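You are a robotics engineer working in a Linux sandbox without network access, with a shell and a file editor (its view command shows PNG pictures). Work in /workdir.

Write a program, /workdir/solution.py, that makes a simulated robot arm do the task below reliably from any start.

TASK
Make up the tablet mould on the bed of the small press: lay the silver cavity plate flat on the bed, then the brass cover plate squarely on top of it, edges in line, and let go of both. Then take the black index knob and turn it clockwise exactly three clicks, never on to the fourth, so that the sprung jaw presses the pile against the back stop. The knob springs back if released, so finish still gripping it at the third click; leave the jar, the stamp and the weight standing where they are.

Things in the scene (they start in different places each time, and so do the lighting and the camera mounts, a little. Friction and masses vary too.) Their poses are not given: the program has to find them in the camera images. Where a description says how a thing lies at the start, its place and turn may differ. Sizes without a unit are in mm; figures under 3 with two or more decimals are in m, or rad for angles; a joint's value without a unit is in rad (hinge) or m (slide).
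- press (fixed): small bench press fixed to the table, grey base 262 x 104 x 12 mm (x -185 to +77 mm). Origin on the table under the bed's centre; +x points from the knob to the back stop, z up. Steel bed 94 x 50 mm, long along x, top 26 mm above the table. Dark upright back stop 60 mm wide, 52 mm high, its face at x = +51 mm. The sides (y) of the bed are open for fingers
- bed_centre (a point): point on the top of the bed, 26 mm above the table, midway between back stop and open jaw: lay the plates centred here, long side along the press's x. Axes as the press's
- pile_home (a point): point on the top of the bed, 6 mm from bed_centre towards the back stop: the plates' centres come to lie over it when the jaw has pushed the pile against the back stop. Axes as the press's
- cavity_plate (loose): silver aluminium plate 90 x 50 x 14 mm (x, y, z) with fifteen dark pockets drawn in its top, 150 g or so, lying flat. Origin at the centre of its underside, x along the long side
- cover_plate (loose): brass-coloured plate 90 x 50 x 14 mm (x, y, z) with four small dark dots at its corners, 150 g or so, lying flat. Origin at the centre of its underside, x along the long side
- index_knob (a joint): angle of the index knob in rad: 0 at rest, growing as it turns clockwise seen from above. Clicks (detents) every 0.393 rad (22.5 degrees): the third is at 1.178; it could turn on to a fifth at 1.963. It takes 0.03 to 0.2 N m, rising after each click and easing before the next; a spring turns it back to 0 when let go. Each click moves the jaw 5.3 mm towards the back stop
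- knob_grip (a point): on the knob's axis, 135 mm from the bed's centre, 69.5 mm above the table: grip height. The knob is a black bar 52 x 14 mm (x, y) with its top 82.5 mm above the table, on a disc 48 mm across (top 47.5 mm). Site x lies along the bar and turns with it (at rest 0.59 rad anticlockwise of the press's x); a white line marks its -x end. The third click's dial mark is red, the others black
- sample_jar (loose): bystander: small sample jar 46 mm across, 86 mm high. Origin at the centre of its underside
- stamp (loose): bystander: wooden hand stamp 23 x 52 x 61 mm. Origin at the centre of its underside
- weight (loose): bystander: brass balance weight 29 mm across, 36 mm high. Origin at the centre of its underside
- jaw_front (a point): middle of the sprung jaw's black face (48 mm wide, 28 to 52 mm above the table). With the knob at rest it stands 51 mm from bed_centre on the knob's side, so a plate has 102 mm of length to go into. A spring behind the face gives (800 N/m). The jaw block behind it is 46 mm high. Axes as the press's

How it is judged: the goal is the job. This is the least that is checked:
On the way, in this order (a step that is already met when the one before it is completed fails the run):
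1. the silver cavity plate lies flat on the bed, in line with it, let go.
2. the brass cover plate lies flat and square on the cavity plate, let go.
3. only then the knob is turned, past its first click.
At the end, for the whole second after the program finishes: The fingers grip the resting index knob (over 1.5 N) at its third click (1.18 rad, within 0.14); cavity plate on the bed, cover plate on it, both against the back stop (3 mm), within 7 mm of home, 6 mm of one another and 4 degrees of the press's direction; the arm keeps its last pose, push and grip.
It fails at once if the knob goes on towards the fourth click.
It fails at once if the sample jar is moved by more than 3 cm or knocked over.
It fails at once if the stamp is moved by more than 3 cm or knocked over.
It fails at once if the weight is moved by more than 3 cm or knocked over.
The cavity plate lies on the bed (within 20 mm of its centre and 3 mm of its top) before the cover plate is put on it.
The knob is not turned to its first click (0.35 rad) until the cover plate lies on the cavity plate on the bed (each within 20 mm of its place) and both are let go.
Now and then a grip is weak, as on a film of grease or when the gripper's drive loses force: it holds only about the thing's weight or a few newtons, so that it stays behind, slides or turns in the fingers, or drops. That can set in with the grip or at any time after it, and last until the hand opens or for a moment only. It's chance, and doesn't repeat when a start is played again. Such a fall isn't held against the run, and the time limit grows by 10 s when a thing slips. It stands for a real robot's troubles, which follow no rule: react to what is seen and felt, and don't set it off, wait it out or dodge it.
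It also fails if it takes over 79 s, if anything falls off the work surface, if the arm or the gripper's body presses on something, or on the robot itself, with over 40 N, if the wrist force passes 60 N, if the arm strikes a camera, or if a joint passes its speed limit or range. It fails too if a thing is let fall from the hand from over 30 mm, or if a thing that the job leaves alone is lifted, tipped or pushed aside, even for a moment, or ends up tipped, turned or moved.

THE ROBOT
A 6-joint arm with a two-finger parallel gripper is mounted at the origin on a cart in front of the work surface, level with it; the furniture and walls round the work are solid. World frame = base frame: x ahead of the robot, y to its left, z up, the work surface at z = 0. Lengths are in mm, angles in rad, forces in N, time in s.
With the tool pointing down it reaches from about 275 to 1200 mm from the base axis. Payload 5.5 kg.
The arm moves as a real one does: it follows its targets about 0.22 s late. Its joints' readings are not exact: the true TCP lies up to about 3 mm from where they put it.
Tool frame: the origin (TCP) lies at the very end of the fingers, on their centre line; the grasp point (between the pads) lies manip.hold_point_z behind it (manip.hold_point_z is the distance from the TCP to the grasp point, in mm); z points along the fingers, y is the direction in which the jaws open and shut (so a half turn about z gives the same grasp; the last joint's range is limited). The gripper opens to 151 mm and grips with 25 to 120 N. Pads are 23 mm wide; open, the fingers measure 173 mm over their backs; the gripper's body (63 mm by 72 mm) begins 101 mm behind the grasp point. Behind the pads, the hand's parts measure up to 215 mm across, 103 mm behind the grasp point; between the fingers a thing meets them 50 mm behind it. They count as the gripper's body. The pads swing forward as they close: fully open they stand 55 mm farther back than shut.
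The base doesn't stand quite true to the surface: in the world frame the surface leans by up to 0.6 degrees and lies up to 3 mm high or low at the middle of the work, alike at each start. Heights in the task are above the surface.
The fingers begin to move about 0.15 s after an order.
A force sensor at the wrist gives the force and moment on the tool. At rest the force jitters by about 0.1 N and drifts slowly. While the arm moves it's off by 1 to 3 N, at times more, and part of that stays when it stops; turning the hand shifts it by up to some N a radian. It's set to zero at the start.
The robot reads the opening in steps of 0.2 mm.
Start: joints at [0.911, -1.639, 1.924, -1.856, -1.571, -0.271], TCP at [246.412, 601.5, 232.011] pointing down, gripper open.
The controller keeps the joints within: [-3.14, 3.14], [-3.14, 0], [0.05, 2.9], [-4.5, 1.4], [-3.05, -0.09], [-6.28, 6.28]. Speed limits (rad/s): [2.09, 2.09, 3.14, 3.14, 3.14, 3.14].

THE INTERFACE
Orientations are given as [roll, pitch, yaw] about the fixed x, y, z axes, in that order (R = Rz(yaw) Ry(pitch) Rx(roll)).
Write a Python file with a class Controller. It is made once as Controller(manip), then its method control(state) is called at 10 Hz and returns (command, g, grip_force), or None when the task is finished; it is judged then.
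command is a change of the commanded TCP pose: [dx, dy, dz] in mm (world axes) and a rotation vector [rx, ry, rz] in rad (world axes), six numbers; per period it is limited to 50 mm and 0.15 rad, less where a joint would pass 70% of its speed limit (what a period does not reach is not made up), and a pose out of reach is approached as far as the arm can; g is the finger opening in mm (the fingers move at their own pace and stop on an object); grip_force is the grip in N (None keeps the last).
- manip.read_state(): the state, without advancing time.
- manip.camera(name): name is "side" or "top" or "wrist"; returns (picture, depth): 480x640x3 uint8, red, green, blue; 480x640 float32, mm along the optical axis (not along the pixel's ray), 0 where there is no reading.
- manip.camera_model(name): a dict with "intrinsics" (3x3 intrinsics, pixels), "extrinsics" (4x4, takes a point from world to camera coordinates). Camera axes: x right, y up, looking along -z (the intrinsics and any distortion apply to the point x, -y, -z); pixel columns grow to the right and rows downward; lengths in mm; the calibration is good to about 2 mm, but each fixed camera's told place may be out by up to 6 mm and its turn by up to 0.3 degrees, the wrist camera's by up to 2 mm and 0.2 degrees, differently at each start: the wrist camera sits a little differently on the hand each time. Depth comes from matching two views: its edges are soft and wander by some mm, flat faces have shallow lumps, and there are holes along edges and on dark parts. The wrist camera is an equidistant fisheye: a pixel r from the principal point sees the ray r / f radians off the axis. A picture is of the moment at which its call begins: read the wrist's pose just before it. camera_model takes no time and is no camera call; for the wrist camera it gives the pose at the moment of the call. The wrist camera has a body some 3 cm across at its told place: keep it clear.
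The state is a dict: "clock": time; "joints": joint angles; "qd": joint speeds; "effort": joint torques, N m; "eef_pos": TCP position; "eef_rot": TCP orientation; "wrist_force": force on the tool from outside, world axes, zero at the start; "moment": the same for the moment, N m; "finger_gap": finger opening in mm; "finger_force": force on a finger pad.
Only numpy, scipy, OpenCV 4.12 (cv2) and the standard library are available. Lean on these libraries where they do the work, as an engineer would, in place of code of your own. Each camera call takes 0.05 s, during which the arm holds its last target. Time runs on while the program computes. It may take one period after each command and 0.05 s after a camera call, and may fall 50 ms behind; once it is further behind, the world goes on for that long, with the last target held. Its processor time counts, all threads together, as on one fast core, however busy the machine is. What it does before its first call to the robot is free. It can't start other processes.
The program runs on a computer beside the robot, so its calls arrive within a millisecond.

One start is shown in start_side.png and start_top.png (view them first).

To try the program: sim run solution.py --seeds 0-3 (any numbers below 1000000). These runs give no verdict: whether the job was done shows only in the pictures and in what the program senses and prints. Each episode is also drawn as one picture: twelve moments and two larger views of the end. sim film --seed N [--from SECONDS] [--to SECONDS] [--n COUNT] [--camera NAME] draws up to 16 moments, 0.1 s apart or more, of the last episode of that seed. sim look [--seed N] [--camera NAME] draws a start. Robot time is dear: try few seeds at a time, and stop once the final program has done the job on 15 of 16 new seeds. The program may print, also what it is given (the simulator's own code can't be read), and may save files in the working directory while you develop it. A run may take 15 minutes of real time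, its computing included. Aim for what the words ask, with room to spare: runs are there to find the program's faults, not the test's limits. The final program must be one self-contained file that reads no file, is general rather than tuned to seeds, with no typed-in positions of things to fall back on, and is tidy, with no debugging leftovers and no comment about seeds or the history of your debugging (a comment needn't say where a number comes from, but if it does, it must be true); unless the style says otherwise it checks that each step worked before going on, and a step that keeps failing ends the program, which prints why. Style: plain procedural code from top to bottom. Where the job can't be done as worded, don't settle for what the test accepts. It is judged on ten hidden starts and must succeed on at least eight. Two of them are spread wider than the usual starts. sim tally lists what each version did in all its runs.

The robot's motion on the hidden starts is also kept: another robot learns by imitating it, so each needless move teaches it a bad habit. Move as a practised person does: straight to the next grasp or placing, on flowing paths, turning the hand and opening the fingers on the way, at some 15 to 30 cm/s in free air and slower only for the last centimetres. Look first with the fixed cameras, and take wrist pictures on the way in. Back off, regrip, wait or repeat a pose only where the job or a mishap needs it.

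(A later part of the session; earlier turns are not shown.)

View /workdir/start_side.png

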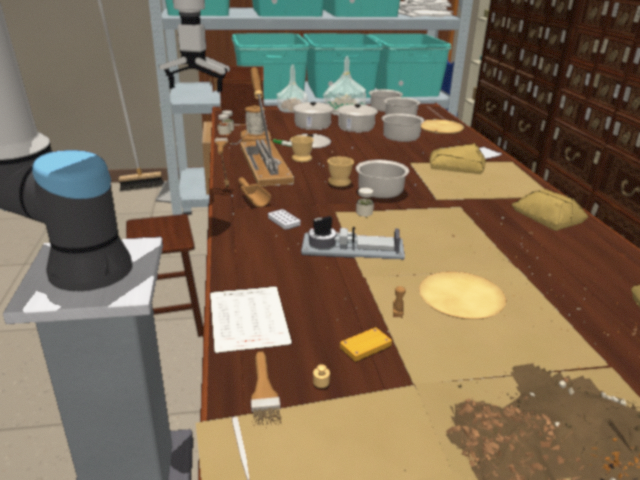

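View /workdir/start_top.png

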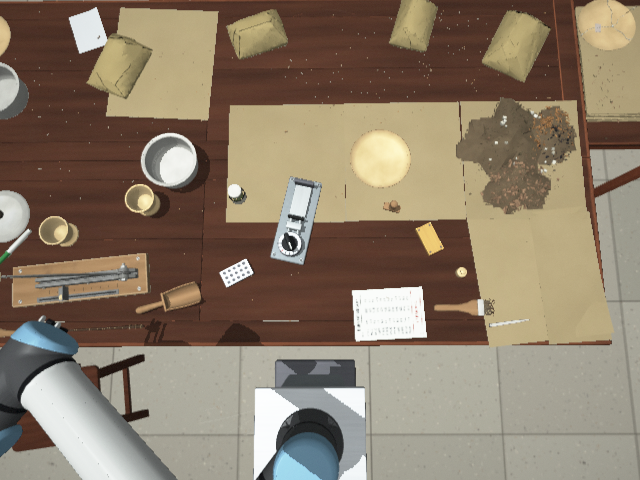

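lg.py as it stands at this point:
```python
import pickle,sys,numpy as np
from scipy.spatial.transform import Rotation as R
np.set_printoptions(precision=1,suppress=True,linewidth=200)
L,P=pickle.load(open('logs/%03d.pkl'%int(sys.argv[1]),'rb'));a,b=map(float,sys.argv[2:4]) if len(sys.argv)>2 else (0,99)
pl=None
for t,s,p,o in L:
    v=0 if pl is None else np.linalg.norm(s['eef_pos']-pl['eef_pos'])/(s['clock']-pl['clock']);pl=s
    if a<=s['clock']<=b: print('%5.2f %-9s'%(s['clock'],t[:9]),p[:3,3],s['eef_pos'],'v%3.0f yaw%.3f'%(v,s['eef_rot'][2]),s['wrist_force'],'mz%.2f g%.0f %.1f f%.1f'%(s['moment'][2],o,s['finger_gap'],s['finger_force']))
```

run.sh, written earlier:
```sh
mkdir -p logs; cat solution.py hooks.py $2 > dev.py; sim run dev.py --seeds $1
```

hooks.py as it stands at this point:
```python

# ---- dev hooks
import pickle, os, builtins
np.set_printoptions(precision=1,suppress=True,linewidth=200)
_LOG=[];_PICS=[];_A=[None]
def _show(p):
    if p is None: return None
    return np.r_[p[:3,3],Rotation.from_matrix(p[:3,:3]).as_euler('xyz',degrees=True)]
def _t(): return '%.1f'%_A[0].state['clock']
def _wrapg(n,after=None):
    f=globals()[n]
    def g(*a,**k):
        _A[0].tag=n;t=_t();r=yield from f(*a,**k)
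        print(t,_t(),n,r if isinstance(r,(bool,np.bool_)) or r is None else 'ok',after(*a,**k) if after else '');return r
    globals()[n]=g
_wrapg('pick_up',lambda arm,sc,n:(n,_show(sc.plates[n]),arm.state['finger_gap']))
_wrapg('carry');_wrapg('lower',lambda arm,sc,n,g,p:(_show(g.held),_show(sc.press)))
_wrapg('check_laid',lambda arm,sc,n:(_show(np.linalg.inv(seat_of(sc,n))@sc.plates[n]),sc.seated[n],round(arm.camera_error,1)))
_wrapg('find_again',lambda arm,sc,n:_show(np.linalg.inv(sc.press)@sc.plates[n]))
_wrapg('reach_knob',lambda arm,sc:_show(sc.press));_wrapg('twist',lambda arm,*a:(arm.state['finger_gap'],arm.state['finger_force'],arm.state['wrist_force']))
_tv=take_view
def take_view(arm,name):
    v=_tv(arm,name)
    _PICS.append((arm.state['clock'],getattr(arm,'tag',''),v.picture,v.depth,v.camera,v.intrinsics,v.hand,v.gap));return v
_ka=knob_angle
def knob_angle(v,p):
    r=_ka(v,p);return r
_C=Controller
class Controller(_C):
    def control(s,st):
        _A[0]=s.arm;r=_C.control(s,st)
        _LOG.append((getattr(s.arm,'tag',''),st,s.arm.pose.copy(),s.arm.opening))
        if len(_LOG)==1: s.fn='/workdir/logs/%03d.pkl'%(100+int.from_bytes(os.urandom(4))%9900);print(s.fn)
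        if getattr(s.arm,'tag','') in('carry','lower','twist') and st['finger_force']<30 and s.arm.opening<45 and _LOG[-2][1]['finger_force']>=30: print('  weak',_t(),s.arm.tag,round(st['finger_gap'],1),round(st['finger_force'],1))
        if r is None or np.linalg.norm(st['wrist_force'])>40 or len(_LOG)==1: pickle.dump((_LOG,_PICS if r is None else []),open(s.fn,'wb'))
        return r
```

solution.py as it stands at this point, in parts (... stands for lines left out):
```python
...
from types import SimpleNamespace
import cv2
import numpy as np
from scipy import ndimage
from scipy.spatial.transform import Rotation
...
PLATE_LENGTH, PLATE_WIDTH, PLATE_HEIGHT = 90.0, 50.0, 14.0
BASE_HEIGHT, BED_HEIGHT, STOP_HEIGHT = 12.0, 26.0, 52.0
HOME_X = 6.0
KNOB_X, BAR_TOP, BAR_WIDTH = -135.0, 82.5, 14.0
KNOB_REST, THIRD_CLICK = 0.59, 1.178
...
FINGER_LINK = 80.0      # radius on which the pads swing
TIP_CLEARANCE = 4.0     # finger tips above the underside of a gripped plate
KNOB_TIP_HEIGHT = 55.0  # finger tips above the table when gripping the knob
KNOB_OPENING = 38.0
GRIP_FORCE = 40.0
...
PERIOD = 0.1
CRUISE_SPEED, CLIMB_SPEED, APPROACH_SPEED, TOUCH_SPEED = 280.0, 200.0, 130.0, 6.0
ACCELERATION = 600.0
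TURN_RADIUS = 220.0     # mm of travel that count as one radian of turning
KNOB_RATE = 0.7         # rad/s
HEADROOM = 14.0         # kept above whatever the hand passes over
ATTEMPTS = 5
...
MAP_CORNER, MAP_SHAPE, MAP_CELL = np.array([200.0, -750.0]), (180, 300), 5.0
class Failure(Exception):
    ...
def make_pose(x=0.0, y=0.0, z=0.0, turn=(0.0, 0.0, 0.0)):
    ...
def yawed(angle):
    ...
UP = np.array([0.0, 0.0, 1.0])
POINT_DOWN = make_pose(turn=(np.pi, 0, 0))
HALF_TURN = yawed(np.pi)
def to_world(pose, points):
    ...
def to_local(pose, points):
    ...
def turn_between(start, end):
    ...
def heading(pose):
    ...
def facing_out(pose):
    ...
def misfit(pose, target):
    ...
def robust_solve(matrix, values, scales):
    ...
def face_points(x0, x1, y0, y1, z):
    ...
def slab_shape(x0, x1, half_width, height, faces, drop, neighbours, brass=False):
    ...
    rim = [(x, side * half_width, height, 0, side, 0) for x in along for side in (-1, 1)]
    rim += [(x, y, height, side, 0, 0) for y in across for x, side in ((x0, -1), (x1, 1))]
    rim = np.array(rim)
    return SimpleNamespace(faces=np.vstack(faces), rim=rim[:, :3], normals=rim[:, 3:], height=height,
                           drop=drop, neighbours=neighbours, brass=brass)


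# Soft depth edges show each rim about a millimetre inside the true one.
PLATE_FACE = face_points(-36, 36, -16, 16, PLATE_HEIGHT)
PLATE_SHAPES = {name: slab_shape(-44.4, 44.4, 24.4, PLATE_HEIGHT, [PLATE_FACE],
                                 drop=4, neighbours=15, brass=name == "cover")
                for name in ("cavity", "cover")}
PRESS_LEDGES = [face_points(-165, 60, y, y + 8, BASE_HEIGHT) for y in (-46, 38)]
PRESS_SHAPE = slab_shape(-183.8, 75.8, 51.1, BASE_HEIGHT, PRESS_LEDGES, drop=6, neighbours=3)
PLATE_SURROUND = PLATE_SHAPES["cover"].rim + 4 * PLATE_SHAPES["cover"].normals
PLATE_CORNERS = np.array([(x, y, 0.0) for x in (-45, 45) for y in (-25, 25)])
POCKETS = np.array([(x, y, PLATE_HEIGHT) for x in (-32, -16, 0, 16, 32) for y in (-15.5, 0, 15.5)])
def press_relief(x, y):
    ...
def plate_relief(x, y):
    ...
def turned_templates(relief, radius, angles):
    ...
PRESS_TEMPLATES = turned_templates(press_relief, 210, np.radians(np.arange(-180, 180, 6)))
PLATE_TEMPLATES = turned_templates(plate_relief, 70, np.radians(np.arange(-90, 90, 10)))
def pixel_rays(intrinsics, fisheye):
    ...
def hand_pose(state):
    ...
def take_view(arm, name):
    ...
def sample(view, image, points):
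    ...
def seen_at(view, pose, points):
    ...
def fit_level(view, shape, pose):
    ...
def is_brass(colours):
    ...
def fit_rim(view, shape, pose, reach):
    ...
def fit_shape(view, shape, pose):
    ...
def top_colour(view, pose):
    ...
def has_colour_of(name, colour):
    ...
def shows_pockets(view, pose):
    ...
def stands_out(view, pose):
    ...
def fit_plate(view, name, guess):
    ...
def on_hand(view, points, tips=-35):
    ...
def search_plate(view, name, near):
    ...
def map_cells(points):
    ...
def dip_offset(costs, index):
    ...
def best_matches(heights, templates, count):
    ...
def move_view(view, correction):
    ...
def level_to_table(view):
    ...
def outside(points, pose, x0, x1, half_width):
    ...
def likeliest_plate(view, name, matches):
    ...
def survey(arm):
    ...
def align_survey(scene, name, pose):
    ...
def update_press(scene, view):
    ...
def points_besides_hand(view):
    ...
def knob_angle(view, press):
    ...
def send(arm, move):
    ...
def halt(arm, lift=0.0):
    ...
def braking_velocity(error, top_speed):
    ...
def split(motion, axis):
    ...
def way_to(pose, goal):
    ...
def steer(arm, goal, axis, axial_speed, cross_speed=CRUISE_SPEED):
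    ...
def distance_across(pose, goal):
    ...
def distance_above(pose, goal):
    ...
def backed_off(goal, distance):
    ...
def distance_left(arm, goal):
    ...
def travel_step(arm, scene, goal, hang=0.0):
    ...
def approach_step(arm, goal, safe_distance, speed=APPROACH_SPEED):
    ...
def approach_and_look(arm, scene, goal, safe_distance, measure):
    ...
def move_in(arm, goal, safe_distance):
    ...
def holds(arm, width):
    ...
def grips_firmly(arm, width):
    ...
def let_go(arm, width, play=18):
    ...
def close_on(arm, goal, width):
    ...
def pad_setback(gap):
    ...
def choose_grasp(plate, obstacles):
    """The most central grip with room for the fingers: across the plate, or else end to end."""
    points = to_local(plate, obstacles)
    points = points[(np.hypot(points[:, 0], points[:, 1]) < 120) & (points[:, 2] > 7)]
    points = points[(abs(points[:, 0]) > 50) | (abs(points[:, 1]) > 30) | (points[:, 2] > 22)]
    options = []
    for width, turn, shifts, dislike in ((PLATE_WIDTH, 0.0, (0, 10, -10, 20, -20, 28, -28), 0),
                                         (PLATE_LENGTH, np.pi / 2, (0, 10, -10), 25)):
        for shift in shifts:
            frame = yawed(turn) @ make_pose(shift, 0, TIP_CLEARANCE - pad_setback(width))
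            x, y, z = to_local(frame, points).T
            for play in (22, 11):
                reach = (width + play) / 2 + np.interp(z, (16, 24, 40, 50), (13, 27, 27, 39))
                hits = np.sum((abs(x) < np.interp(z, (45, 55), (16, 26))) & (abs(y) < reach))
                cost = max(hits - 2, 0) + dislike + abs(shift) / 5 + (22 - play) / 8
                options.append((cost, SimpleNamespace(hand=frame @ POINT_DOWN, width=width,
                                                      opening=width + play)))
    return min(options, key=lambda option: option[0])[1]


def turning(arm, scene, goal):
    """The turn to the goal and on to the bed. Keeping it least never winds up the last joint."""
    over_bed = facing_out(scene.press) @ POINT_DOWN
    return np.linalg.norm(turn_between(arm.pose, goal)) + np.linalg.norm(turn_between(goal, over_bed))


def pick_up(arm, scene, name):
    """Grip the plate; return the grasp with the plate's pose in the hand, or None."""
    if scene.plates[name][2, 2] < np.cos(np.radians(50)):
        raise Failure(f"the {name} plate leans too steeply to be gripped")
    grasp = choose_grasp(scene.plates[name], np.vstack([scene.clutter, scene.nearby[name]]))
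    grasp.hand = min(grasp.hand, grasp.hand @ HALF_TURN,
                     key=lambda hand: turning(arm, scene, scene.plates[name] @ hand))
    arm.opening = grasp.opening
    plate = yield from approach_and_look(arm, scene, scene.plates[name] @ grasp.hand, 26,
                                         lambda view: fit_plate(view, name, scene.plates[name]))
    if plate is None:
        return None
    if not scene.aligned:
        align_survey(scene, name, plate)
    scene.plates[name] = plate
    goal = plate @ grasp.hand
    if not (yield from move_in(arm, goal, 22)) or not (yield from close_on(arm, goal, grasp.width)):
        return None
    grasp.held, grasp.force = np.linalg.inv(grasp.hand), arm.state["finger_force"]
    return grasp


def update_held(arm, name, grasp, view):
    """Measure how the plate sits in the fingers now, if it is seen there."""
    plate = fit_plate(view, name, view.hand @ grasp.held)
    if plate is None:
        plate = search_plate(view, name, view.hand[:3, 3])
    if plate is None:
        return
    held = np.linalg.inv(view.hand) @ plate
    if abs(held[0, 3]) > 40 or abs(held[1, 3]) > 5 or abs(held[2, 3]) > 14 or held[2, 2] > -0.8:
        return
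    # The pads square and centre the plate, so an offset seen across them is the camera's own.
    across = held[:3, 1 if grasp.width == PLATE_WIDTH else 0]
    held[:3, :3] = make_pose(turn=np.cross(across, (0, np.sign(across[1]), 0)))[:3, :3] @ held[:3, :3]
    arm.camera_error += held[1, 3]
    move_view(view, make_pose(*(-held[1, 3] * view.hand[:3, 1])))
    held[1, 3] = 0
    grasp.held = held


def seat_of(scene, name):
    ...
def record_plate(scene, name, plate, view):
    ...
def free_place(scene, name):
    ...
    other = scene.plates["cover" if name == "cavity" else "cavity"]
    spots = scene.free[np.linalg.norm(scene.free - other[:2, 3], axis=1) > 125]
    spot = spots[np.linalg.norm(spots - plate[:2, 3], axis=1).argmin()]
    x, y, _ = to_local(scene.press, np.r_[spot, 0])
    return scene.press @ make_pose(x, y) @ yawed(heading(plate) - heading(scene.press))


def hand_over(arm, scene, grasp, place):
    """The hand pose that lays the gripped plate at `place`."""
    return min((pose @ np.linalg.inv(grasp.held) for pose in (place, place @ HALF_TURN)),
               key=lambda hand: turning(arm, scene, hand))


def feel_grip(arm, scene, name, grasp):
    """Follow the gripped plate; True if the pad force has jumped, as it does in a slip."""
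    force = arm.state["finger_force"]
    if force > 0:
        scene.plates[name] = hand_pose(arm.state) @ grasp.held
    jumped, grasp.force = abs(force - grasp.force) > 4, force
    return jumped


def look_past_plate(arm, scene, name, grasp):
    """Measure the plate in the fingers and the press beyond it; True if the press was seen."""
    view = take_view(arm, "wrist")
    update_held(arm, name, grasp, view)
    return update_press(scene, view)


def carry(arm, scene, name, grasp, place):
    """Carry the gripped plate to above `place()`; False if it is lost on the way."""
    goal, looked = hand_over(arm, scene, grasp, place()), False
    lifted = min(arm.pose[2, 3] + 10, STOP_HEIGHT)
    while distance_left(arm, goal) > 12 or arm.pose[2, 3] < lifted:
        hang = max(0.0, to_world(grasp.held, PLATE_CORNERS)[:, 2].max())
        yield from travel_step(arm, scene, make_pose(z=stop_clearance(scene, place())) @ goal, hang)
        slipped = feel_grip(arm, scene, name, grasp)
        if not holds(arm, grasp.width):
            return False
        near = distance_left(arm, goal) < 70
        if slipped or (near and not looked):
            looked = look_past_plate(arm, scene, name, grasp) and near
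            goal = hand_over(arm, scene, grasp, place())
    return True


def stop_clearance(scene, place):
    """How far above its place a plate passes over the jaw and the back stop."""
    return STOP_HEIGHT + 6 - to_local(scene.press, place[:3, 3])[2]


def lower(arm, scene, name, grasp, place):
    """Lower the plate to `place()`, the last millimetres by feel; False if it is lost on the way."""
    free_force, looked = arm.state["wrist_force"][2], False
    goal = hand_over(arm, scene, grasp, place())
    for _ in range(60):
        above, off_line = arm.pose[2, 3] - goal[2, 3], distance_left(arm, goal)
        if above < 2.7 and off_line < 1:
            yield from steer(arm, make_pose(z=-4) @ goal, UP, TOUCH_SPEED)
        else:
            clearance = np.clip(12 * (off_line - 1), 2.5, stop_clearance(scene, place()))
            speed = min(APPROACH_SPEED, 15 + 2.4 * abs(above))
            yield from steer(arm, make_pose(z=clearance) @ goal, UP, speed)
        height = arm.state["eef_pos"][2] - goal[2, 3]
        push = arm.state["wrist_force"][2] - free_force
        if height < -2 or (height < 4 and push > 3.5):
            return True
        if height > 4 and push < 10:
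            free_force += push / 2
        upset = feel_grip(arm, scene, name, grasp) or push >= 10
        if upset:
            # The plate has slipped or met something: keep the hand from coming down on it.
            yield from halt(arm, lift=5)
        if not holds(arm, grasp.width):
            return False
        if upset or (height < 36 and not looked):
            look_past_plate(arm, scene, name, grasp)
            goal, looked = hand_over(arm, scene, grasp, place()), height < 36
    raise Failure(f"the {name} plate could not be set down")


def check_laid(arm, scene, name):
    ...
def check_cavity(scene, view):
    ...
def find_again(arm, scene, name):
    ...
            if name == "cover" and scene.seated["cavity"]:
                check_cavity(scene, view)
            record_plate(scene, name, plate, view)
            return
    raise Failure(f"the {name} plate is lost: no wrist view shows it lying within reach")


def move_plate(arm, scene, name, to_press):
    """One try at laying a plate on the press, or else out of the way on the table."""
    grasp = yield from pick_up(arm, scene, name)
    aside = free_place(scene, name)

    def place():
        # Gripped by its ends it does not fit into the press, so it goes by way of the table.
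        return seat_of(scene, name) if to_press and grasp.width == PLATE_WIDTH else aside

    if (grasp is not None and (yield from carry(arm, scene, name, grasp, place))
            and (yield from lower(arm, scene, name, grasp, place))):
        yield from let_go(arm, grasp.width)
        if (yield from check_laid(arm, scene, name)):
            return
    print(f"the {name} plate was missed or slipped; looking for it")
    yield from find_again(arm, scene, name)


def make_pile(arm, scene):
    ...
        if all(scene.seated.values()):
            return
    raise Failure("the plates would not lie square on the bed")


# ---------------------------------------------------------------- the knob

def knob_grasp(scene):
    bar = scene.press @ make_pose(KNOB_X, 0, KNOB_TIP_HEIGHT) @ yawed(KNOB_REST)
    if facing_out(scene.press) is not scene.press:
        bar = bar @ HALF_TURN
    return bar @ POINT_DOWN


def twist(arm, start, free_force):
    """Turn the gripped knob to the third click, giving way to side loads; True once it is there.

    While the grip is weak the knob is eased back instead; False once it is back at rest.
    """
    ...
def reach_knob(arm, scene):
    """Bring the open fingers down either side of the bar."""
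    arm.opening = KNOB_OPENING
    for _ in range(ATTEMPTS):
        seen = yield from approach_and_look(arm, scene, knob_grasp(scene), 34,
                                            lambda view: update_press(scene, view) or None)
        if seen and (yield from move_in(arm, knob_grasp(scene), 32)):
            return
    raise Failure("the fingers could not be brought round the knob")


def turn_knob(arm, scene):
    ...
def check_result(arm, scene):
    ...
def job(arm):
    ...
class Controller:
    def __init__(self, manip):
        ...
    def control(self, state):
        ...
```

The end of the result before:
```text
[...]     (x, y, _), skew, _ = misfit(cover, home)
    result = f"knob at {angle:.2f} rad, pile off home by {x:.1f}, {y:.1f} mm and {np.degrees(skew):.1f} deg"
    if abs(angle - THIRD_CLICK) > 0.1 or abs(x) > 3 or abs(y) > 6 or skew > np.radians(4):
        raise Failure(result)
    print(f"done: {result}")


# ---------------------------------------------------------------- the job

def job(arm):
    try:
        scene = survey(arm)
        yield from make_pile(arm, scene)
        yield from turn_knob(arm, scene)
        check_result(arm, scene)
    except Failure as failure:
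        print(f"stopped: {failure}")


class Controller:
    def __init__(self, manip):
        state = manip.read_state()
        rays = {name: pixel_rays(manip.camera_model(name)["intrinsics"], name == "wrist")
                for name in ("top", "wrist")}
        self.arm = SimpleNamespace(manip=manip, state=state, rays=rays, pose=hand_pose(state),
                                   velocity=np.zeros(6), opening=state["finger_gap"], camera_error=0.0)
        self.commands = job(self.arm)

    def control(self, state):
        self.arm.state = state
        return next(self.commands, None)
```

```bash
cd /workdir; python3 - <<'E'
s=open('solution.py').read()
def rep(a,b):
    global s
    assert s.count(a)==1,(s.count(a),a)
    s=s.replace(a,b)
def between(a,b,t):
    global s
    i=s.index(a);j=s.index(b,i);s=s[:i]+t+s[j:]
between("def knob_grasp","def twist",'''def knob_grasp(scene):
    hand = facing_out(scene.press) @ yawed(KNOB_REST) @ POINT_DOWN
    hand[:3, 3] = to_world(scene.press, np.array([KNOB_X, 0, KNOB_TIP_HEIGHT]))
    return hand


''')
between("        seen = yield from approach_and_look(arm, scene, knob","            return\n    raise Failure(\"the fingers",'''        yield from approach_and_look(arm, scene, knob_grasp(scene), 34,
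                                     lambda view: update_press(scene, view))
        if (yield from move_in(arm, knob_grasp(scene), 32)):
''')
between("def hand_over","def feel_grip",'''def destination(scene, grasp):
    return seat_of(scene, grasp.name) if grasp.aside is None else grasp.aside


def placing_pose(arm, scene, grasp):
    """The hand pose that lays the gripped plate at its destination."""
    place = destination(scene, grasp)
    return min((pose @ np.linalg.inv(grasp.held) for pose in (place, place @ HALF_TURN)),
               key=lambda hand: turning(arm, scene, hand))


def stop_clearance(scene, grasp):
    """How far above its destination the plate passes over the jaw and the back stop."""
    return STOP_HEIGHT + 6 - to_local(scene.press, destination(scene, grasp)[:3, 3])[2]


''')
between("def stop_clearance(scene, place)","def lower","")
s=s.replace("hand_over(arm, scene, grasp, place())","placing_pose(arm, scene, grasp)").replace("stop_clearance(scene, place())","stop_clearance(scene, grasp)")
between("def move_plate","        yield from let_go(arm, grasp.width)\n        if (yield from check_laid",'''def move_plate(arm, scene, name, to_press):
    """One try at laying a plate on the press, or else out of the way on the table."""
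    grasp = yield from pick_up(arm, scene, name)
    # Gripped by its ends a plate does not fit into the press, so it goes by way of the table.
    if grasp is not None and (not to_press or grasp.width == PLATE_LENGTH):
        grasp.aside = free_place(scene, name)
    if grasp is not None and (yield from carry(arm, scene, grasp)) and (yield from lower(arm, scene, grasp)):
''')
s=s.replace("(arm, scene, name, grasp, place)","(arm, scene, grasp)").replace("(arm, scene, name, grasp)","(arm, scene, grasp)").replace("update_held(arm, name, grasp","update_held(arm, grasp")
rep("fit_plate(view, name, view.hand @ grasp.held)","fit_plate(view, grasp.name, view.hand @ grasp.held)")
rep("search_plate(view, name, view.hand","search_plate(view, grasp.name, view.hand")
rep("scene.plates[name] = hand_pose(arm.state)","scene.plates[grasp.name] = hand_pose(arm.state)")
rep("the {name} plate could not be set down","the {grasp.name} plate could not be set down")
rep("to above `place()`;","to above its destination;")
rep("Lower the plate to `place()`, the last","Set the plate down, the last")
rep('''    grasp.held, grasp.force = np.linalg.inv(grasp.hand), arm.state["finger_force"]
''','''    grasp.held, grasp.force = np.linalg.inv(grasp.hand), arm.state["finger_force"]
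    grasp.name, grasp.aside = name, None
''')
rep("# Soft depth edges show each rim about a millimetre inside the true one.","# The depth pictures show each rim up to about a millimetre inside its stated size.")
rep('''"""The turn to the goal and on to the bed. Keeping it least never winds up the last joint."""''','''"""The turn to the goal and on to the bed; keeping it small keeps the last joint unwound."""''')
open('solution.py','w').write(s)
h=open('hooks.py').read()
h=h.replace("lambda arm,sc,n,g,p:","lambda arm,sc,g:")
open('hooks.py','w').write(h)
E
cat > inj2.py <<'E'

_cg=choose_grasp;_N=[0]
def choose_grasp(plate,obs):
    _N[0]+=1
    if _N[0] in(1,3): obs=np.vstack([obs,to_world(plate,face_points(-45,45,33,45,12))])
    return _cg(plate,obs)
E
python3 -m pyflakes solution.py 2>&1 | head; sed -n 316,560p solution.py; bash run.sh 70-71 inj2.py | grep -v "carry True\|drawn" | cut -c1-150
```

```text
    guesses = []
    for label in np.flatnonzero((sizes > 250) & (sizes < 6000)):
        facet = view.points[::2, ::2][labels == label].astype(float)
        centre = facet.mean(axis=0)
        spread, axes = np.linalg.eigh(np.cov(facet.T))
        if 15 ** 2 < spread[2] < 30 ** 2 and 6 ** 2 < spread[1] < 17 ** 2 and not on_hand(view, centre):
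            up = axes[:, 0] * np.sign(axes[2, 0])
            guesses.append(make_pose(*(centre - PLATE_HEIGHT * up)))
            guesses[-1][:3, :3] = np.c_[axes[:, 2], np.cross(up, axes[:, 2]), up]
    for guess in sorted(guesses, key=lambda pose: np.linalg.norm(pose[:3, 3] - near)):
        pose = fit_plate(view, name, guess)
        if pose is not None:
            return pose
    return None


def map_cells(points):
    cells = np.rint((points[:, :2] - MAP_CORNER) / MAP_CELL).astype(int)
    return tuple(np.clip(cells, 0, np.array(MAP_SHAPE) - 1).T)


def dip_offset(costs, index):
    """Where the parabola through a minimum and its two neighbours is lowest, in steps from it."""
    before, lowest, after = costs.take([index - 1, index, index + 1], mode="wrap")
    return np.clip((before - after) / (2 * (before + after - 2 * lowest) + 1e-9), -0.5, 0.5)


def best_matches(heights, templates, count):
    """The best fits of the templates to the height map, well apart: (pose, rms height error)."""
    costs = np.array([(cv2.filter2D(heights ** 2, -1, mask) - 2 * cv2.filter2D(heights, -1, relief)
                       + np.sum(relief ** 2)) / mask.sum() for _, relief, mask in templates])
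    lowest, matches = costs.min(axis=0), []
    for _ in range(count):
        i, j = np.unravel_index(lowest.argmin(), MAP_SHAPE)
        k = costs[:, i, j].argmin()
        angle = templates[k][0] + (templates[1][0] - templates[0][0]) * dip_offset(costs[:, i, j], k)
        cell = np.array([i + dip_offset(costs[k, :, j], i), j + dip_offset(costs[k, i], j)])
        matches.append((make_pose(*(MAP_CORNER + MAP_CELL * cell)) @ yawed(angle), np.sqrt(lowest[i, j])))
        lowest[max(i - 10, 0):i + 11, max(j - 10, 0):j + 11] = np.inf
    return matches


def move_view(view, correction):
    view.points = cv2.transform(view.points, correction[:3])
    view.camera = correction @ view.camera


def level_to_table(view):
    """Move a fixed camera's view so that the table it sees lies in z = 0."""
    points = view.points[::6, ::6].reshape(-1, 3)
    points = points[abs(points[:, 2]) < 25]
    (z, slope_x, slope_y), _ = robust_solve(np.c_[np.ones(len(points)), points[:, :2]],
                                            points[:, 2], (6, 3, 2, 2))
    move_view(view, np.linalg.inv(make_pose(z=z, turn=(slope_y, -slope_x, 0))))


def outside(points, pose, x0, x1, half_width):
    x, y, _ = to_local(pose, points).T
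    return (x < x0) | (x > x1) | (abs(y) > half_width)


def likeliest_plate(view, name, matches):
    """The match that is most like the named plate in relief and colour. Wood is paler than brass."""
    ranked = []
    for pose, error in matches:
        colour = top_colour(view, pose)
        if error < 8 and has_colour_of(name, colour):
            paleness = max(colour[2] / colour[1] - 0.65, 0) if name == "cover" else 0
            ranked.append((error + 20 * paleness, pose))
    if not ranked:
        raise Failure(f"the top camera does not show the {name} plate")
    return min(ranked, key=lambda entry: entry[0])[1]


def survey(arm):
    """Find the press, the plates and everything standing in the way with the top camera."""
    view = take_view(arm, "top")
    level_to_table(view)
    points = view.points.reshape(-1, 3)
    far_corner = MAP_CORNER + MAP_CELL * np.array(MAP_SHAPE)
    points = points[(points[:, :2] > MAP_CORNER).all(axis=1) & (points[:, :2] < far_corner).all(axis=1)
                    & (abs(points[:, 2] - 80) < 100)]
    cells = np.ravel_multi_index(map_cells(points), MAP_SHAPE)
    total, count = (np.bincount(cells, weights, np.prod(MAP_SHAPE)).reshape(MAP_SHAPE)
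                    for weights in (points[:, 2], None))
    heights = (total / np.maximum(count, 1)).astype(np.float32)

    press, error = best_matches(heights, PRESS_TEMPLATES, 1)[0]
    if error > 11:
        raise Failure("the top camera does not show the press")
    matches = best_matches(np.minimum(heights, 2 * PLATE_HEIGHT), PLATE_TEMPLATES, 8)
    plates = {name: likeliest_plate(view, name, matches) for name in ("cavity", "cover")}

    standing = points[points[:, 2] > 6]
    is_clutter = outside(standing, press, -192, 84, 59)
    for plate in plates.values():
        is_clutter &= outside(standing, plate, -51, 51, 31)
    hand_outline = cv2.getStructuringElement(cv2.MORPH_ELLIPSE, (31, 31))
    taken = ndimage.median_filter((heights > 6) | (count == 0), 3)
    taken = cv2.dilate(taken.astype(np.uint8), hand_outline) > 0
    return SimpleNamespace(
        press=press, plates=plates,
        seated=dict.fromkeys(plates, False),
        clutter=standing[is_clutter],                          # points on bystanders and other things
        nearby=dict.fromkeys(plates, standing[~is_clutter]),   # points on the press and the plates
        floor=cv2.dilate(heights, hand_outline) + HEADROOM,    # lowest safe travel height per cell
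        free=MAP_CORNER + MAP_CELL * np.argwhere(~taken),      # places with room to lay a plate
        aligned=False)


def align_survey(scene, name, pose):
    """Shift all that the top camera found by its error at the first plate seen from the wrist."""
    shift = pose[:3, 3] - scene.plates[name][:3, 3]
    scene.press = make_pose(*shift) @ scene.press
    scene.plates = {key: make_pose(*shift) @ plate for key, plate in scene.plates.items()}
    scene.clutter = scene.clutter + shift
    scene.nearby = {key: points + shift for key, points in scene.nearby.items()}
    scene.floor += shift[2]
    scene.free += shift[:2]
    scene.aligned = True


def update_press(scene, view):
    """Refine the press's pose from a wrist view close to it; False if this view will not do."""
    if np.linalg.norm(view.hand[:2, 3] - scene.press[:2, 3]) > 200:
        return False
    press = fit_shape(view, PRESS_SHAPE, scene.press)
    if press is None or press[2, 2] < np.cos(np.radians(1.7)):
        return False
    scene.press = press
    return True


def points_besides_hand(view):
    points = view.points[::3, ::3]
    hand = on_hand(view, points.reshape(-1, 3), tips=5).reshape(points.shape[:2])
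    return points[np.isfinite(points[..., 2]) & ~ndimage.binary_dilation(hand, iterations=3)]


def knob_angle(view, press):
    """How far the knob is turned, from the direction of its bar's top; None if that is hidden."""
    points = to_local(press, view.points[::2, ::2].reshape(-1, 3)) - (KNOB_X, 0, BAR_TOP)
    top = points[(np.hypot(points[:, 0], points[:, 1]) < 28) & (abs(points[:, 2]) < 2), :2]
    if len(top) < 60:
        return None
    x, y = np.linalg.eigh(np.cov(top.T))[1][:, 1]
    return (KNOB_REST - np.arctan2(y, x) + 0.6) % np.pi - 0.6


# ---------------------------------------------------------------- moving

def send(arm, move):
    """Shift and turn the commanded pose by `move` in one period."""
    turned = make_pose(turn=move[3:])[:3, :3] @ arm.pose[:3, :3]
    arm.pose = make_pose(*(arm.pose[:3, 3] + move[:3]))
    arm.pose[:3, :3] = turned
    yield move, arm.opening, GRIP_FORCE


def halt(arm, lift=0.0):
    """Take the command back to where the hand really is, or `lift` above that, at once."""
    arm.velocity = np.zeros(6)
    yield from send(arm, np.r_[arm.state["eef_pos"] + lift * UP - arm.pose[:3, 3], 0, 0, 0])


def braking_velocity(error, top_speed):
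    """The velocity along `error` from which the arm can just stop at its end."""
    distance = np.linalg.norm(error) + 1e-9
    half_step = ACCELERATION * PERIOD / 2
    speed = np.sqrt(half_step ** 2 + 1.8 * ACCELERATION * distance) - half_step
    return error / distance * min(speed, top_speed, distance / PERIOD)


def split(motion, axis):
    """A motion as two 6-vectors: the part along `axis`, and all the rest with the turn."""
    along = np.r_[axis * (axis @ motion[:3]), 0, 0, 0]
    return along, motion - along


def way_to(pose, goal):
    return np.r_[goal[:3, 3] - pose[:3, 3], TURN_RADIUS * turn_between(pose, goal)]


def steer(arm, goal, axis, axial_speed, cross_speed=CRUISE_SPEED):
    """One period towards the goal; motion along `axis` and across it are paced separately."""
    for error, velocity, speed in zip(split(way_to(arm.pose, goal), axis), split(arm.velocity, axis),
                                      (axial_speed, cross_speed)):
        change = braking_velocity(error, speed) - velocity
        arm.velocity += change * min(1.0, 1.3 * ACCELERATION * PERIOD / (np.linalg.norm(change) + 1e-9))
    yield from send(arm, PERIOD * np.r_[arm.velocity[:3], arm.velocity[3:] / TURN_RADIUS])


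def distance_across(pose, goal):
    """How far a pose is from the line along the goal's fingers, turning included."""
    return np.linalg.norm(split(way_to(pose, goal), goal[:3, 2])[1])


def distance_above(pose, goal):
    return (goal[:3, 3] - pose[:3, 3]) @ goal[:3, 2]


def backed_off(goal, distance):
    return goal @ make_pose(z=-distance)


def distance_left(arm, goal):
    return np.linalg.norm(split(way_to(arm.pose, goal), UP)[1])


def travel_step(arm, scene, goal, hang=0.0):
    """One period along the straight way to the goal, arching over whatever stands on it.

    `hang` is how far a load reaches below the TCP.
    """
    share = np.linspace(0, 1, 60)
    way = goal[:3, 3] - arm.pose[:3, 3]
    floor = scene.floor[map_cells(arm.pose[:3, 3] + share[:, None] * way)] + hang
    height = arm.pose[2, 3]
    blocked = floor > height + 0.15 * max(arm.velocity[2], 0)
    free = share[max(blocked.argmax() - 1, 0)] if blocked.any() else 1.0
    waypoint = make_pose(turn=free * turn_between(arm.pose, goal)) @ arm.pose
    waypoint[:2, 3] = arm.pose[:2, 3] + free * way[:2]
    glide = min(height, goal[2, 3] + 0.35 * np.linalg.norm(way[:2]))
    waypoint[2, 3] = max(floor.max() + 6, glide, goal[2, 3])
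    yield from steer(arm, waypoint, UP, CLIMB_SPEED)


def approach_step(arm, goal, safe_distance, speed=APPROACH_SPEED):
    """One period in along the fingers, keeping `safe_distance` until the hand is lined up."""
    stand_off = min(safe_distance, 12 * max(distance_across(arm.pose, goal) - 1, 0))
    yield from steer(arm, backed_off(goal, stand_off), goal[:3, 2], speed)


def approach_and_look(arm, scene, goal, safe_distance, measure):
    """Go over to the goal and start down; return what `measure` makes of a wrist view on the way."""
    hover = backed_off(goal, safe_distance + 25)
    while distance_left(arm, hover) > 20:
        yield from travel_step(arm, scene, hover)
    for _ in range(20):
        yield from steer(arm, backed_off(goal, safe_distance), goal[:3, 2], APPROACH_SPEED)
        if distance_across(hand_pose(arm.state), goal) < 30:
            result = measure(take_view(arm, "wrist"))
            if result is not None:
                return result
    return None
seed 70: ran (21.82 s, 0.37 s of it while the program computed)
 peaks (forces smoothed over 0.04 s; joint_speed as a share of its limit): {'wrist_N': 16.17, 'joint_speed': 0.35}
 /workdir/logs/7188.pkl
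 0.0 5.3 pick_up ok ('cavity', ([ 445.5, -293.2, -0.9, 0.5, 0.1, -30.7]), 48.192)
 7.4 8.9 lower True (([ 1.4, 0. , 1.1, 180. , -0.1, 0. ]), ([550.5, 122.2, 0.7, 0.5, 0. , 12.6]))
 9.1 9.3 check_laid True (([ 0.1, -0.1, 0.1, -0.1, -0.1, -0.5]), np.True_, np.float64(-2.4))
 9.3 12.3 pick_up ok ('cover', ([531.1, 365.6, 1. , -0.3, 0.2, -76.9]), 48.0)
 14.3 15.6 lower True (([ 0.3, 0. , 0.7, -180. , -0.2, 180. ]), ([550.2, 122.7, 0.6, 0.6, -0.1, 12.6]))
 15.8 16.0 check_laid True (([ 0.4, 0.1, -0. , -0.2, 0.2, 179.7]), np.True_, np.float64(-2.2))
 16.0 17.7 reach_knob None [550. 121.3 0.9 0.5 0.1 12.6]
 18.1 20.5 twist True (12.096, 40.692506432533264, ([ 2.4, -3.4, 1.2]))
 done: knob at 1.18 rad, pile off home by -1.1, -0.8 mm and 0.0 deg
seed 71: ran (20.11 s, 0.41 s of it while the program computed)
 peaks (forces smoothed over 0.04 s; joint_speed as a share of its limit): {'wrist_N': 19.89, 'joint_speed': 0.3}
 /workdir/logs/4354.pkl
 0.0 3.5 pick_up ok ('cavity', ([417.9, 146.5, 1. , 0.5, -0.1, 42.1]), 48.192)
 5.2 6.7 lower True (([ 0.3, 0. , 1.3, 180. , 0.2, 0. ]), ([708.6, 73.6, 0.1, 0.5, 0.1, 3.5]))
 6.9 7.1 check_laid True (([-0.3, 0.2, -0. , -0.1, -0.1, -0.2]), np.True_, np.float64(-0.5))
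 7.1 10.3 pick_up ok ('cover', ([ 478.1, -307.1, -1.1, 0.4, 0.4, -44.5]), 48.0)
 12.5 13.9 lower True (([ 0.6, 0. , 1.1, -180. , 0.1, 0. ]), ([708.8, 72.9, 0.1, 0.4, 0.1, 3.8]))
 14.1 14.3 check_laid True (([-0.1, -0.2, -0.2, -0.2, -0.1, -0.1]), np.True_, np.float64(-0.6))
 14.3 16.0 reach_knob None [708.4 72.6 0.5 0.3 -0. 3.4]
 16.4 18.8 twist True (12.096, 39.818424582481384, ([ 3.2, -0.3, -1.9]))
 done: knob at 1.17 rad, pile off home by -1.3, -0.6 mm and 0.0 deg
2 run
```

```bash
cd /workdir; sed -i 's/(0, 10, -10), 25))/(0, 10, -10), 12))/; s/def approach_step(arm, goal, safe_distance, speed=APPROACH_SPEED)/def approach_step(arm, goal, safe_distance)/; s/stand_off), goal\[:3, 2\], speed)/stand_off), goal[:3, 2], APPROACH_SPEED)/' solution.py; python3 off.py 2>/dev/null | head -12 | grep -o "[0-9]*\.0, array([^)]*)" | sort | uniq -c; bash run.sh 72-73 inj2.py | grep -v "drawn" | cut -c1-150
```

```text
     24 72.0, array([0., 0.])
seed 72: ran (31.36 s, 0.36 s of it while the program computed)
 peaks (forces smoothed over 0.04 s; joint_speed as a share of its limit): {'wrist_N': 19.59, 'joint_speed': 0.4}
 /workdir/logs/4893.pkl
 0.0 5.1 pick_up ok ('cavity', ([ 501. , -240.9, -0.2, 0.7, 0.3, -26.4]), 88.70400000000001)
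 5.1 6.0 carry True 
 6.0 7.6 lower True (([ -0.6, 0. , -8.9, -179.9, 0. , 90. ]), ([642.1, -49. , 1. , 0.6, 0.1, -11.4]))
 7.8 8.0 check_laid True (([ -34.4, -125.7, -25.9, 0. , 0. , -14.7]), np.False_, np.float64(-0.2))
 8.0 10.6 pick_up ok ('cavity', ([ 584.3, -166.7, 0. , 0.5, 0.2, -26.2]), 48.0)
 10.6 11.5 carry True 
 11.5 13.1 lower True (([ -0. , 0. , 1.1, 180. , 0.2, -0. ]), ([641.9, -48.6, 0.3, 0.5, 0. , -11.7]))
 13.3 13.5 check_laid True (([-0. , -0.1, 0. , -0. , -0.2, 0. ]), np.True_, np.float64(-0.5))
 13.5 16.6 pick_up ok ('cover', ([542.4, 259.1, 1.4, 0.3, 0.1, -9.2]), 88.70400000000001)
 16.6 17.5 carry True 
 17.5 19.3 lower True (([ 0.1, 0. , -8.9, 179.6, 0. , -90. ]), ([641.9, -48.6, 0.3, 0.6, 0.1, -11.7]))
 19.5 19.7 check_laid True (([-163.7, 183.8, -41.3, -0.7, 0. , 2.4]), np.False_, np.float64(-0.3))
 19.7 22.4 pick_up ok ('cover', ([520. , 165.6, 1.3, 0.4, 0.2, -8.9]), 48.0)
 22.4 23.8 carry True 
 23.8 25.1 lower True (([ 0. , 0. , 0.9, -180. , 0.1, -0. ]), ([642.1, -48.1, 0.2, 0.5, 0.1, -11.6]))
 25.3 25.5 check_laid True (([ 0.2, 0.1, 0. , -0.2, -0. , -0.1]), np.True_, np.float64(-0.2))
 25.5 27.2 reach_knob None [641. -47.9 0.6 0.5 0.1 -11.5]
 27.6 30.0 twist True (12.096, 41.50235652923584, ([-2.6, -4.7, 4.9]))
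 done: knob at 1.19 rad, pile off home by -1.1, -2.2 mm and 0.3 deg
seed 73: ran (28.3 s, 0.4 s of it while the program computed)
 peaks (forces smoothed over 0.04 s; joint_speed as a share of its limit): {'wrist_N': 15.9, 'joint_speed': 0.4}
 /workdir/logs/7246.pkl
 0.0 3.5 pick_up ok ('cavity', ([455.2, 220.9, 1.2, 0.2, 0.6, -56.3]), 88.70400000000001)
 3.5 4.0 carry False 
 the cavity plate was missed or slipped; looking for it
 4.0 4.6 find_again None [-172. 176.5 0.3 0. -0.7 111. ]
 4.6 7.3 pick_up ok ('cavity', ([455.4, 220.1, 1.3, -0.4, -0.4, 123.8]), 48.0)
 7.3 9.1 carry True 
 9.1 10.7 lower True (([ 0.3, 0. , 1. , 180. , 0.1, -180. ]), ([662.3, 86.8, 0.5, 0.6, 0.1, 13.2]))
 10.9 11.1 check_laid True (([ 0.1, -0.2, -0.1, 0. , 0.1, 179.8]), np.True_, np.float64(-1.7))
 11.1 14.0 pick_up ok ('cover', ([ 658.7, -176.9, -0.7, 0.7, 0.4, -17.1]), 88.512)
 14.0 14.9 carry True 
 14.9 16.4 lower True (([ -0.3, 0. , -8.9, -180. , 0. , 90. ]), ([664.1, 85.8, 1.3, 0.6, 0.1, 13.3]))
 16.6 16.9 check_laid True (([ -13.2, -164.2, -40. , 0.3, 0. , -29.8]), np.False_, np.float64(-1.3))
 16.9 19.4 pick_up ok ('cover', ([687.7, -77. , -0.3, 0.5, 0.2, -17.2]), 48.0)
 19.4 20.7 carry True 
 20.7 22.1 lower True (([ 0.1, 0. , 1.2, -180. , 0. , 0. ]), ([662.6, 86.6, 0.6, 0.7, -0.1, 13.3]))
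 22.2 22.4 check_laid True (([ 0.1, -0.4, -0.2, -0. , -0. , -0.3]), np.True_, np.float64(-1.8))
 22.4 24.1 reach_knob None [661.7 86.3 0.6 0.6 0.1 13.4]
 24.6 26.9 twist True (12.096, 40.51092982292175, ([ 2.5, -4.4, -1.1]))
 done: knob at 1.17 rad, pile off home by -1.5, -2.5 mm and 0.4 deg
2 run
```

```bash
cd /workdir; sim run solution.py --seeds 1000-1015 | grep -v "printed:" | sed 's/peaks.*: {/{/' ; sim tally | tail -5; python3 lg.py 4354 | awk '{for(i=1;i<=NF;i++) if($i ~ /^v[0-9]*$/){v=($i=="v")?$(i+1):substr($i,2); printf "%s ",v}}'
```

```text
seed 1000: ran (21.67 s, 0.42 s of it while the program computed)
  {'wrist_N': 14.37, 'joint_speed': 0.36}
    done: knob at 1.21 rad, pile off home by -0.7, -1.1 mm and 0.1 deg
seed 1001: ran (21.97 s, 0.42 s of it while the program computed)
  {'wrist_N': 12.72, 'joint_speed': 0.39}
    done: knob at 1.15 rad, pile off home by -1.0, 0.3 mm and 0.2 deg
seed 1002: ran (18.87 s, 0.42 s of it while the program computed)
  {'wrist_N': 12.5, 'joint_speed': 0.3}
    done: knob at 1.19 rad, pile off home by 0.3, -0.3 mm and 0.2 deg
seed 1003: ran (21.28 s, 0.43 s of it while the program computed)
  {'wrist_N': 12.65, 'joint_speed': 0.3}
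    done: knob at 1.17 rad, pile off home by -0.7, -0.3 mm and 0.2 deg
seed 1004: ran (21.43 s, 0.43 s of it while the program computed)
  {'wrist_N': 14.11, 'joint_speed': 0.29}
    the cavity plate was missed or slipped; looking for it
    done: knob at 1.18 rad, pile off home by -0.5, 0.7 mm and 0.5 deg
seed 1005: ran (20.76 s, 0.41 s of it while the program computed)
  {'wrist_N': 15.1, 'joint_speed': 0.31}
    done: knob at 1.18 rad, pile off home by -1.7, -3.2 mm and 0.2 deg
seed 1006: ran (20.43 s, 0.38 s of it while the program computed)
  {'wrist_N': 13.57, 'joint_speed': 0.31}
    done: knob at 1.19 rad, pile off home by -0.6, -1.3 mm and 0.0 deg
seed 1007: ran (20.23 s, 0.38 s of it while the program computed)
  {'wrist_N': 14.85, 'joint_speed': 0.42}
    done: knob at 1.18 rad, pile off home by -1.2, -2.2 mm and 0.1 deg
seed 1008: ran (23.12 s, 0.42 s of it while the program computed)
  {'wrist_N': 14.04, 'joint_speed': 0.34}
    the cover plate was missed or slipped; looking for it
    done: knob at 1.17 rad, pile off home by -1.9, -2.1 mm and 0.4 deg
seed 1009: ran (20.22 s, 0.38 s of it while the program computed)
  {'wrist_N': 16.11, 'joint_speed': 0.3}
    done: knob at 1.17 rad, pile off home by -0.9, 0.3 mm and 0.3 deg
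seed 1010: ran (20.72 s, 0.37 s of it while the program computed)
  {'wrist_N': 13.56, 'joint_speed': 0.35}
    done: knob at 1.17 rad, pile off home by -2.6, -0.9 mm and 0.2 deg
seed 1011: ran (20.77 s, 0.38 s of it while the program computed)
  {'wrist_N': 14.82, 'joint_speed': 0.28}
    the cavity plate was missed or slipped; looking for it
    done: knob at 1.18 rad, pile off home by -1.4, 0.6 mm and 0.0 deg
seed 1012: ran (20.03 s, 0.48 s of it while the program computed)
  {'wrist_N': 16.68, 'joint_speed': 0.36}
    done: knob at 1.16 rad, pile off home by -0.5, -0.0 mm and 0.1 deg
seed 1013: ran (22.02 s, 0.42 s of it while the program computed)
  {'wrist_N': 14.98, 'joint_speed': 0.38}
    done: knob at 1.18 rad, pile off home by -1.7, -0.6 mm and 0.4 deg
seed 1014: ran (19.15 s, 0.4 s of it while the program computed)
  {'wrist_N': 15.69, 'joint_speed': 0.38}
    done: knob at 1.19 rad, pile off home by 0.1, -0.2 mm and 0.3 deg
seed 1015: ran (20.92 s, 0.37 s of it while the program computed)
  {'wrist_N': 16.73, 'joint_speed': 0.36}
    done: knob at 1.17 rad, pile off home by -0.4, -0.3 mm and 0.2 deg
seed 1000 drawn, picture: /workdir/pics/film_82_1000.png
seed 1001 drawn, picture: /workdir/pics/film_82_1001.png
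seed 1002 drawn, picture: /workdir/pics/film_82_1002.png
seed 1003 drawn, picture: /workdir/pics/film_82_1003.png
seed 1004 drawn, picture: /workdir/pics/film_82_1004.png
seed 1005 drawn, picture: /workdir/pics/film_82_1005.png
seed 1006 drawn, picture: /workdir/pics/film_82_1006.png
seed 1007 drawn, picture: /workdir/pics/film_82_1007.png
seed 1008 drawn, picture: /workdir/pics/film_82_1008.png
seed 1009 drawn, picture: /workdir/pics/film_82_1009.png
seed 1010 drawn, picture: /workdir/pics/film_82_1010.png
seed 1011 drawn, picture: /workdir/pics/film_82_1011.png
seed 1012 drawn, picture: /workdir/pics/film_82_1012.png
seed 1013 drawn, picture: /workdir/pics/film_82_1013.png
seed 1014 drawn, picture: /workdir/pics/film_82_1014.png
seed 1015 drawn, picture: /workdir/pics/film_82_1015.png
16 run
version 11, dev.py: 4 runs, on seeds 60-63; peak wrist force 16 N, highest fall 18 mm, largest shift of a thing to be left alone 0 mm
version 12, dev.py: 1 runs, on seeds 44; peak wrist force 14 N, highest fall 0 mm, largest shift of a thing to be left alone 0 mm
version 13, dev.py: 2 runs, on seeds 70-71; peak wrist force 20 N, highest fall 0 mm, largest shift of a thing to be left alone 0 mm
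version 14, dev.py: 2 runs, on seeds 72-73; peak wrist force 20 N, highest fall 1 mm, largest shift of a thing to be left alone 0 mm
version 15, solution.py as it stands: 16 runs, on seeds 1000-1015; peak wrist force 17 N, highest fall 0 mm, largest shift of a thing to be left alone 0 mm
0 1 40 96 157 216 253 273 282 286 288 289 289 290 290 289 289 289 286 267 232 198 151 110 107 105 88 54 25 12 8 1 24 81 138 187 224 248 254 249 248 249 250 251 228 170 153 154 139 119 98 72 48 41 34 23 14 9 7 7 5 4 3 4 30 71 90 117 154 200 232 248 255 258 259 259 259 259 259 259 259 258 248 222 186 155 122 90 102 104 81 47 21 9 4 7 2 26 82 137 168 190 215 235 247 253 256 257 258 258 258 258 258 258 258 225 174 155 124 78 53 51 46 38 25 15 10 8 7 6 5 4 3 4 30 72 114 155 173 183 189 192 180 153 123 100 90 108 106 84 47 21 9 4 8 0 0 1 1 1 0 0 0 0 0 0 0 0 0 0 0 0 0 0 0 0 0 0 0
```

```bash
cd /workdir; python3 -c "
import cv2,numpy as np
ims=[cv2.resize(cv2.imread(f'pics/film_82_{s}.png')[675:975,100:400],None,fx=2.2,fy=2.2,interpolation=cv2.INTER_CUBIC) for s in (1010,1008,1005,1000,1004,1011)]
cv2.imwrite('w.png',np.vstack([np.hstack(ims[:3]),np.hstack(ims[3:])]))"
```

View /workdir/w.png

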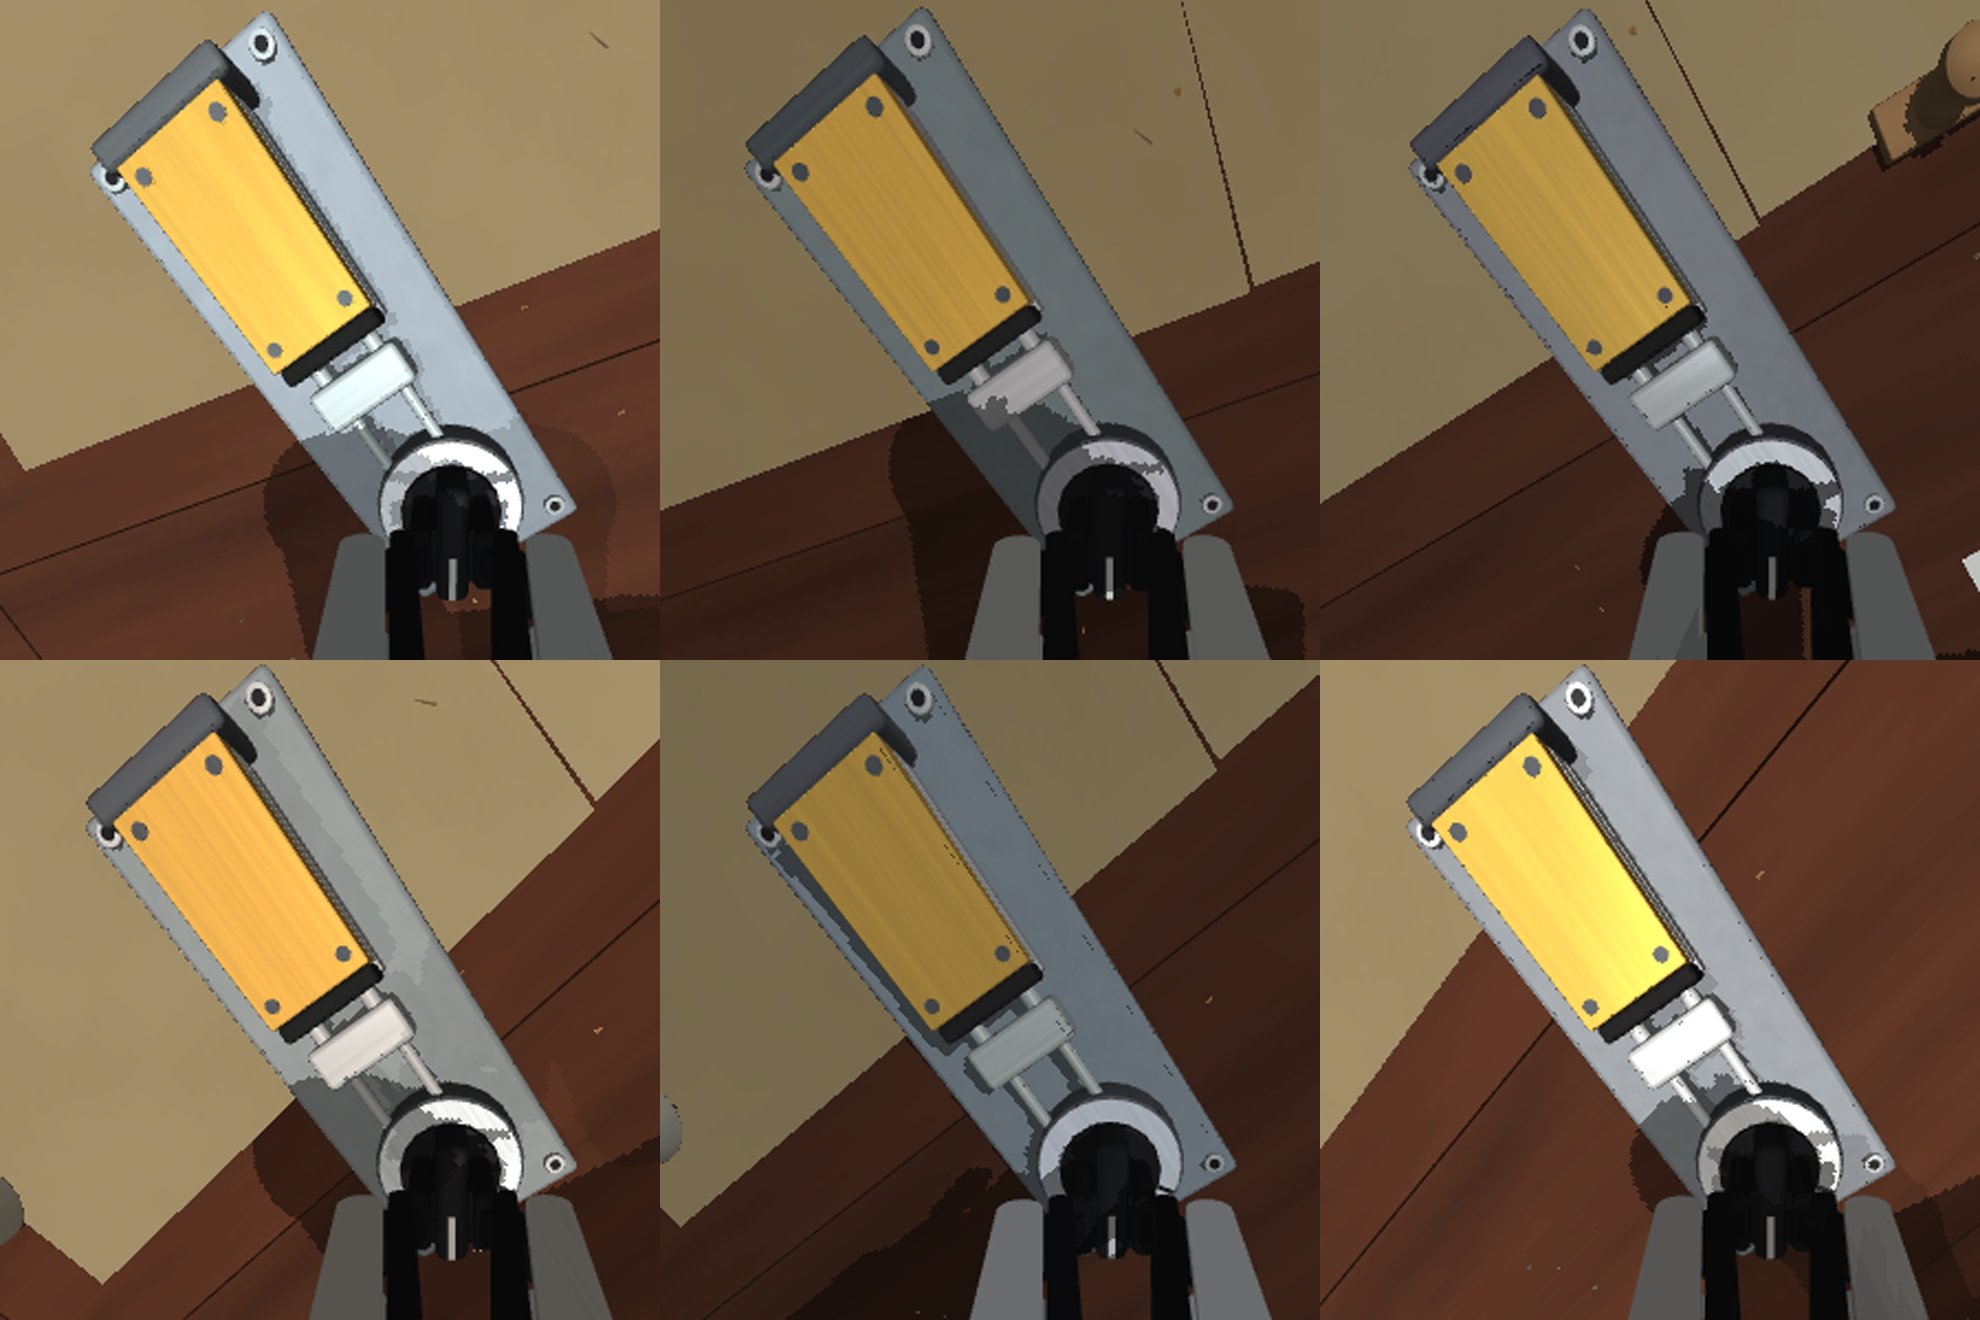

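```bash
cd /workdir; rm -rf data ex logs __pycache__ dev.py ex1.py grab.py hooks.py inj*.py lg.py lib.py off*.py pv.py top.py v*.py run.sh o.txt m?.png w*.png; grep -n -i "seed\|pickle\|open(" solution.py; ls; sim tally | tail -1
```

```text
pics
solution.py
start_side.png
start_top.png
version 15, solution.py as it stands: 16 runs, on seeds 1000-1015; peak wrist force 17 N, highest fall 0 mm, largest shift of a thing to be left alone 0 mm
```

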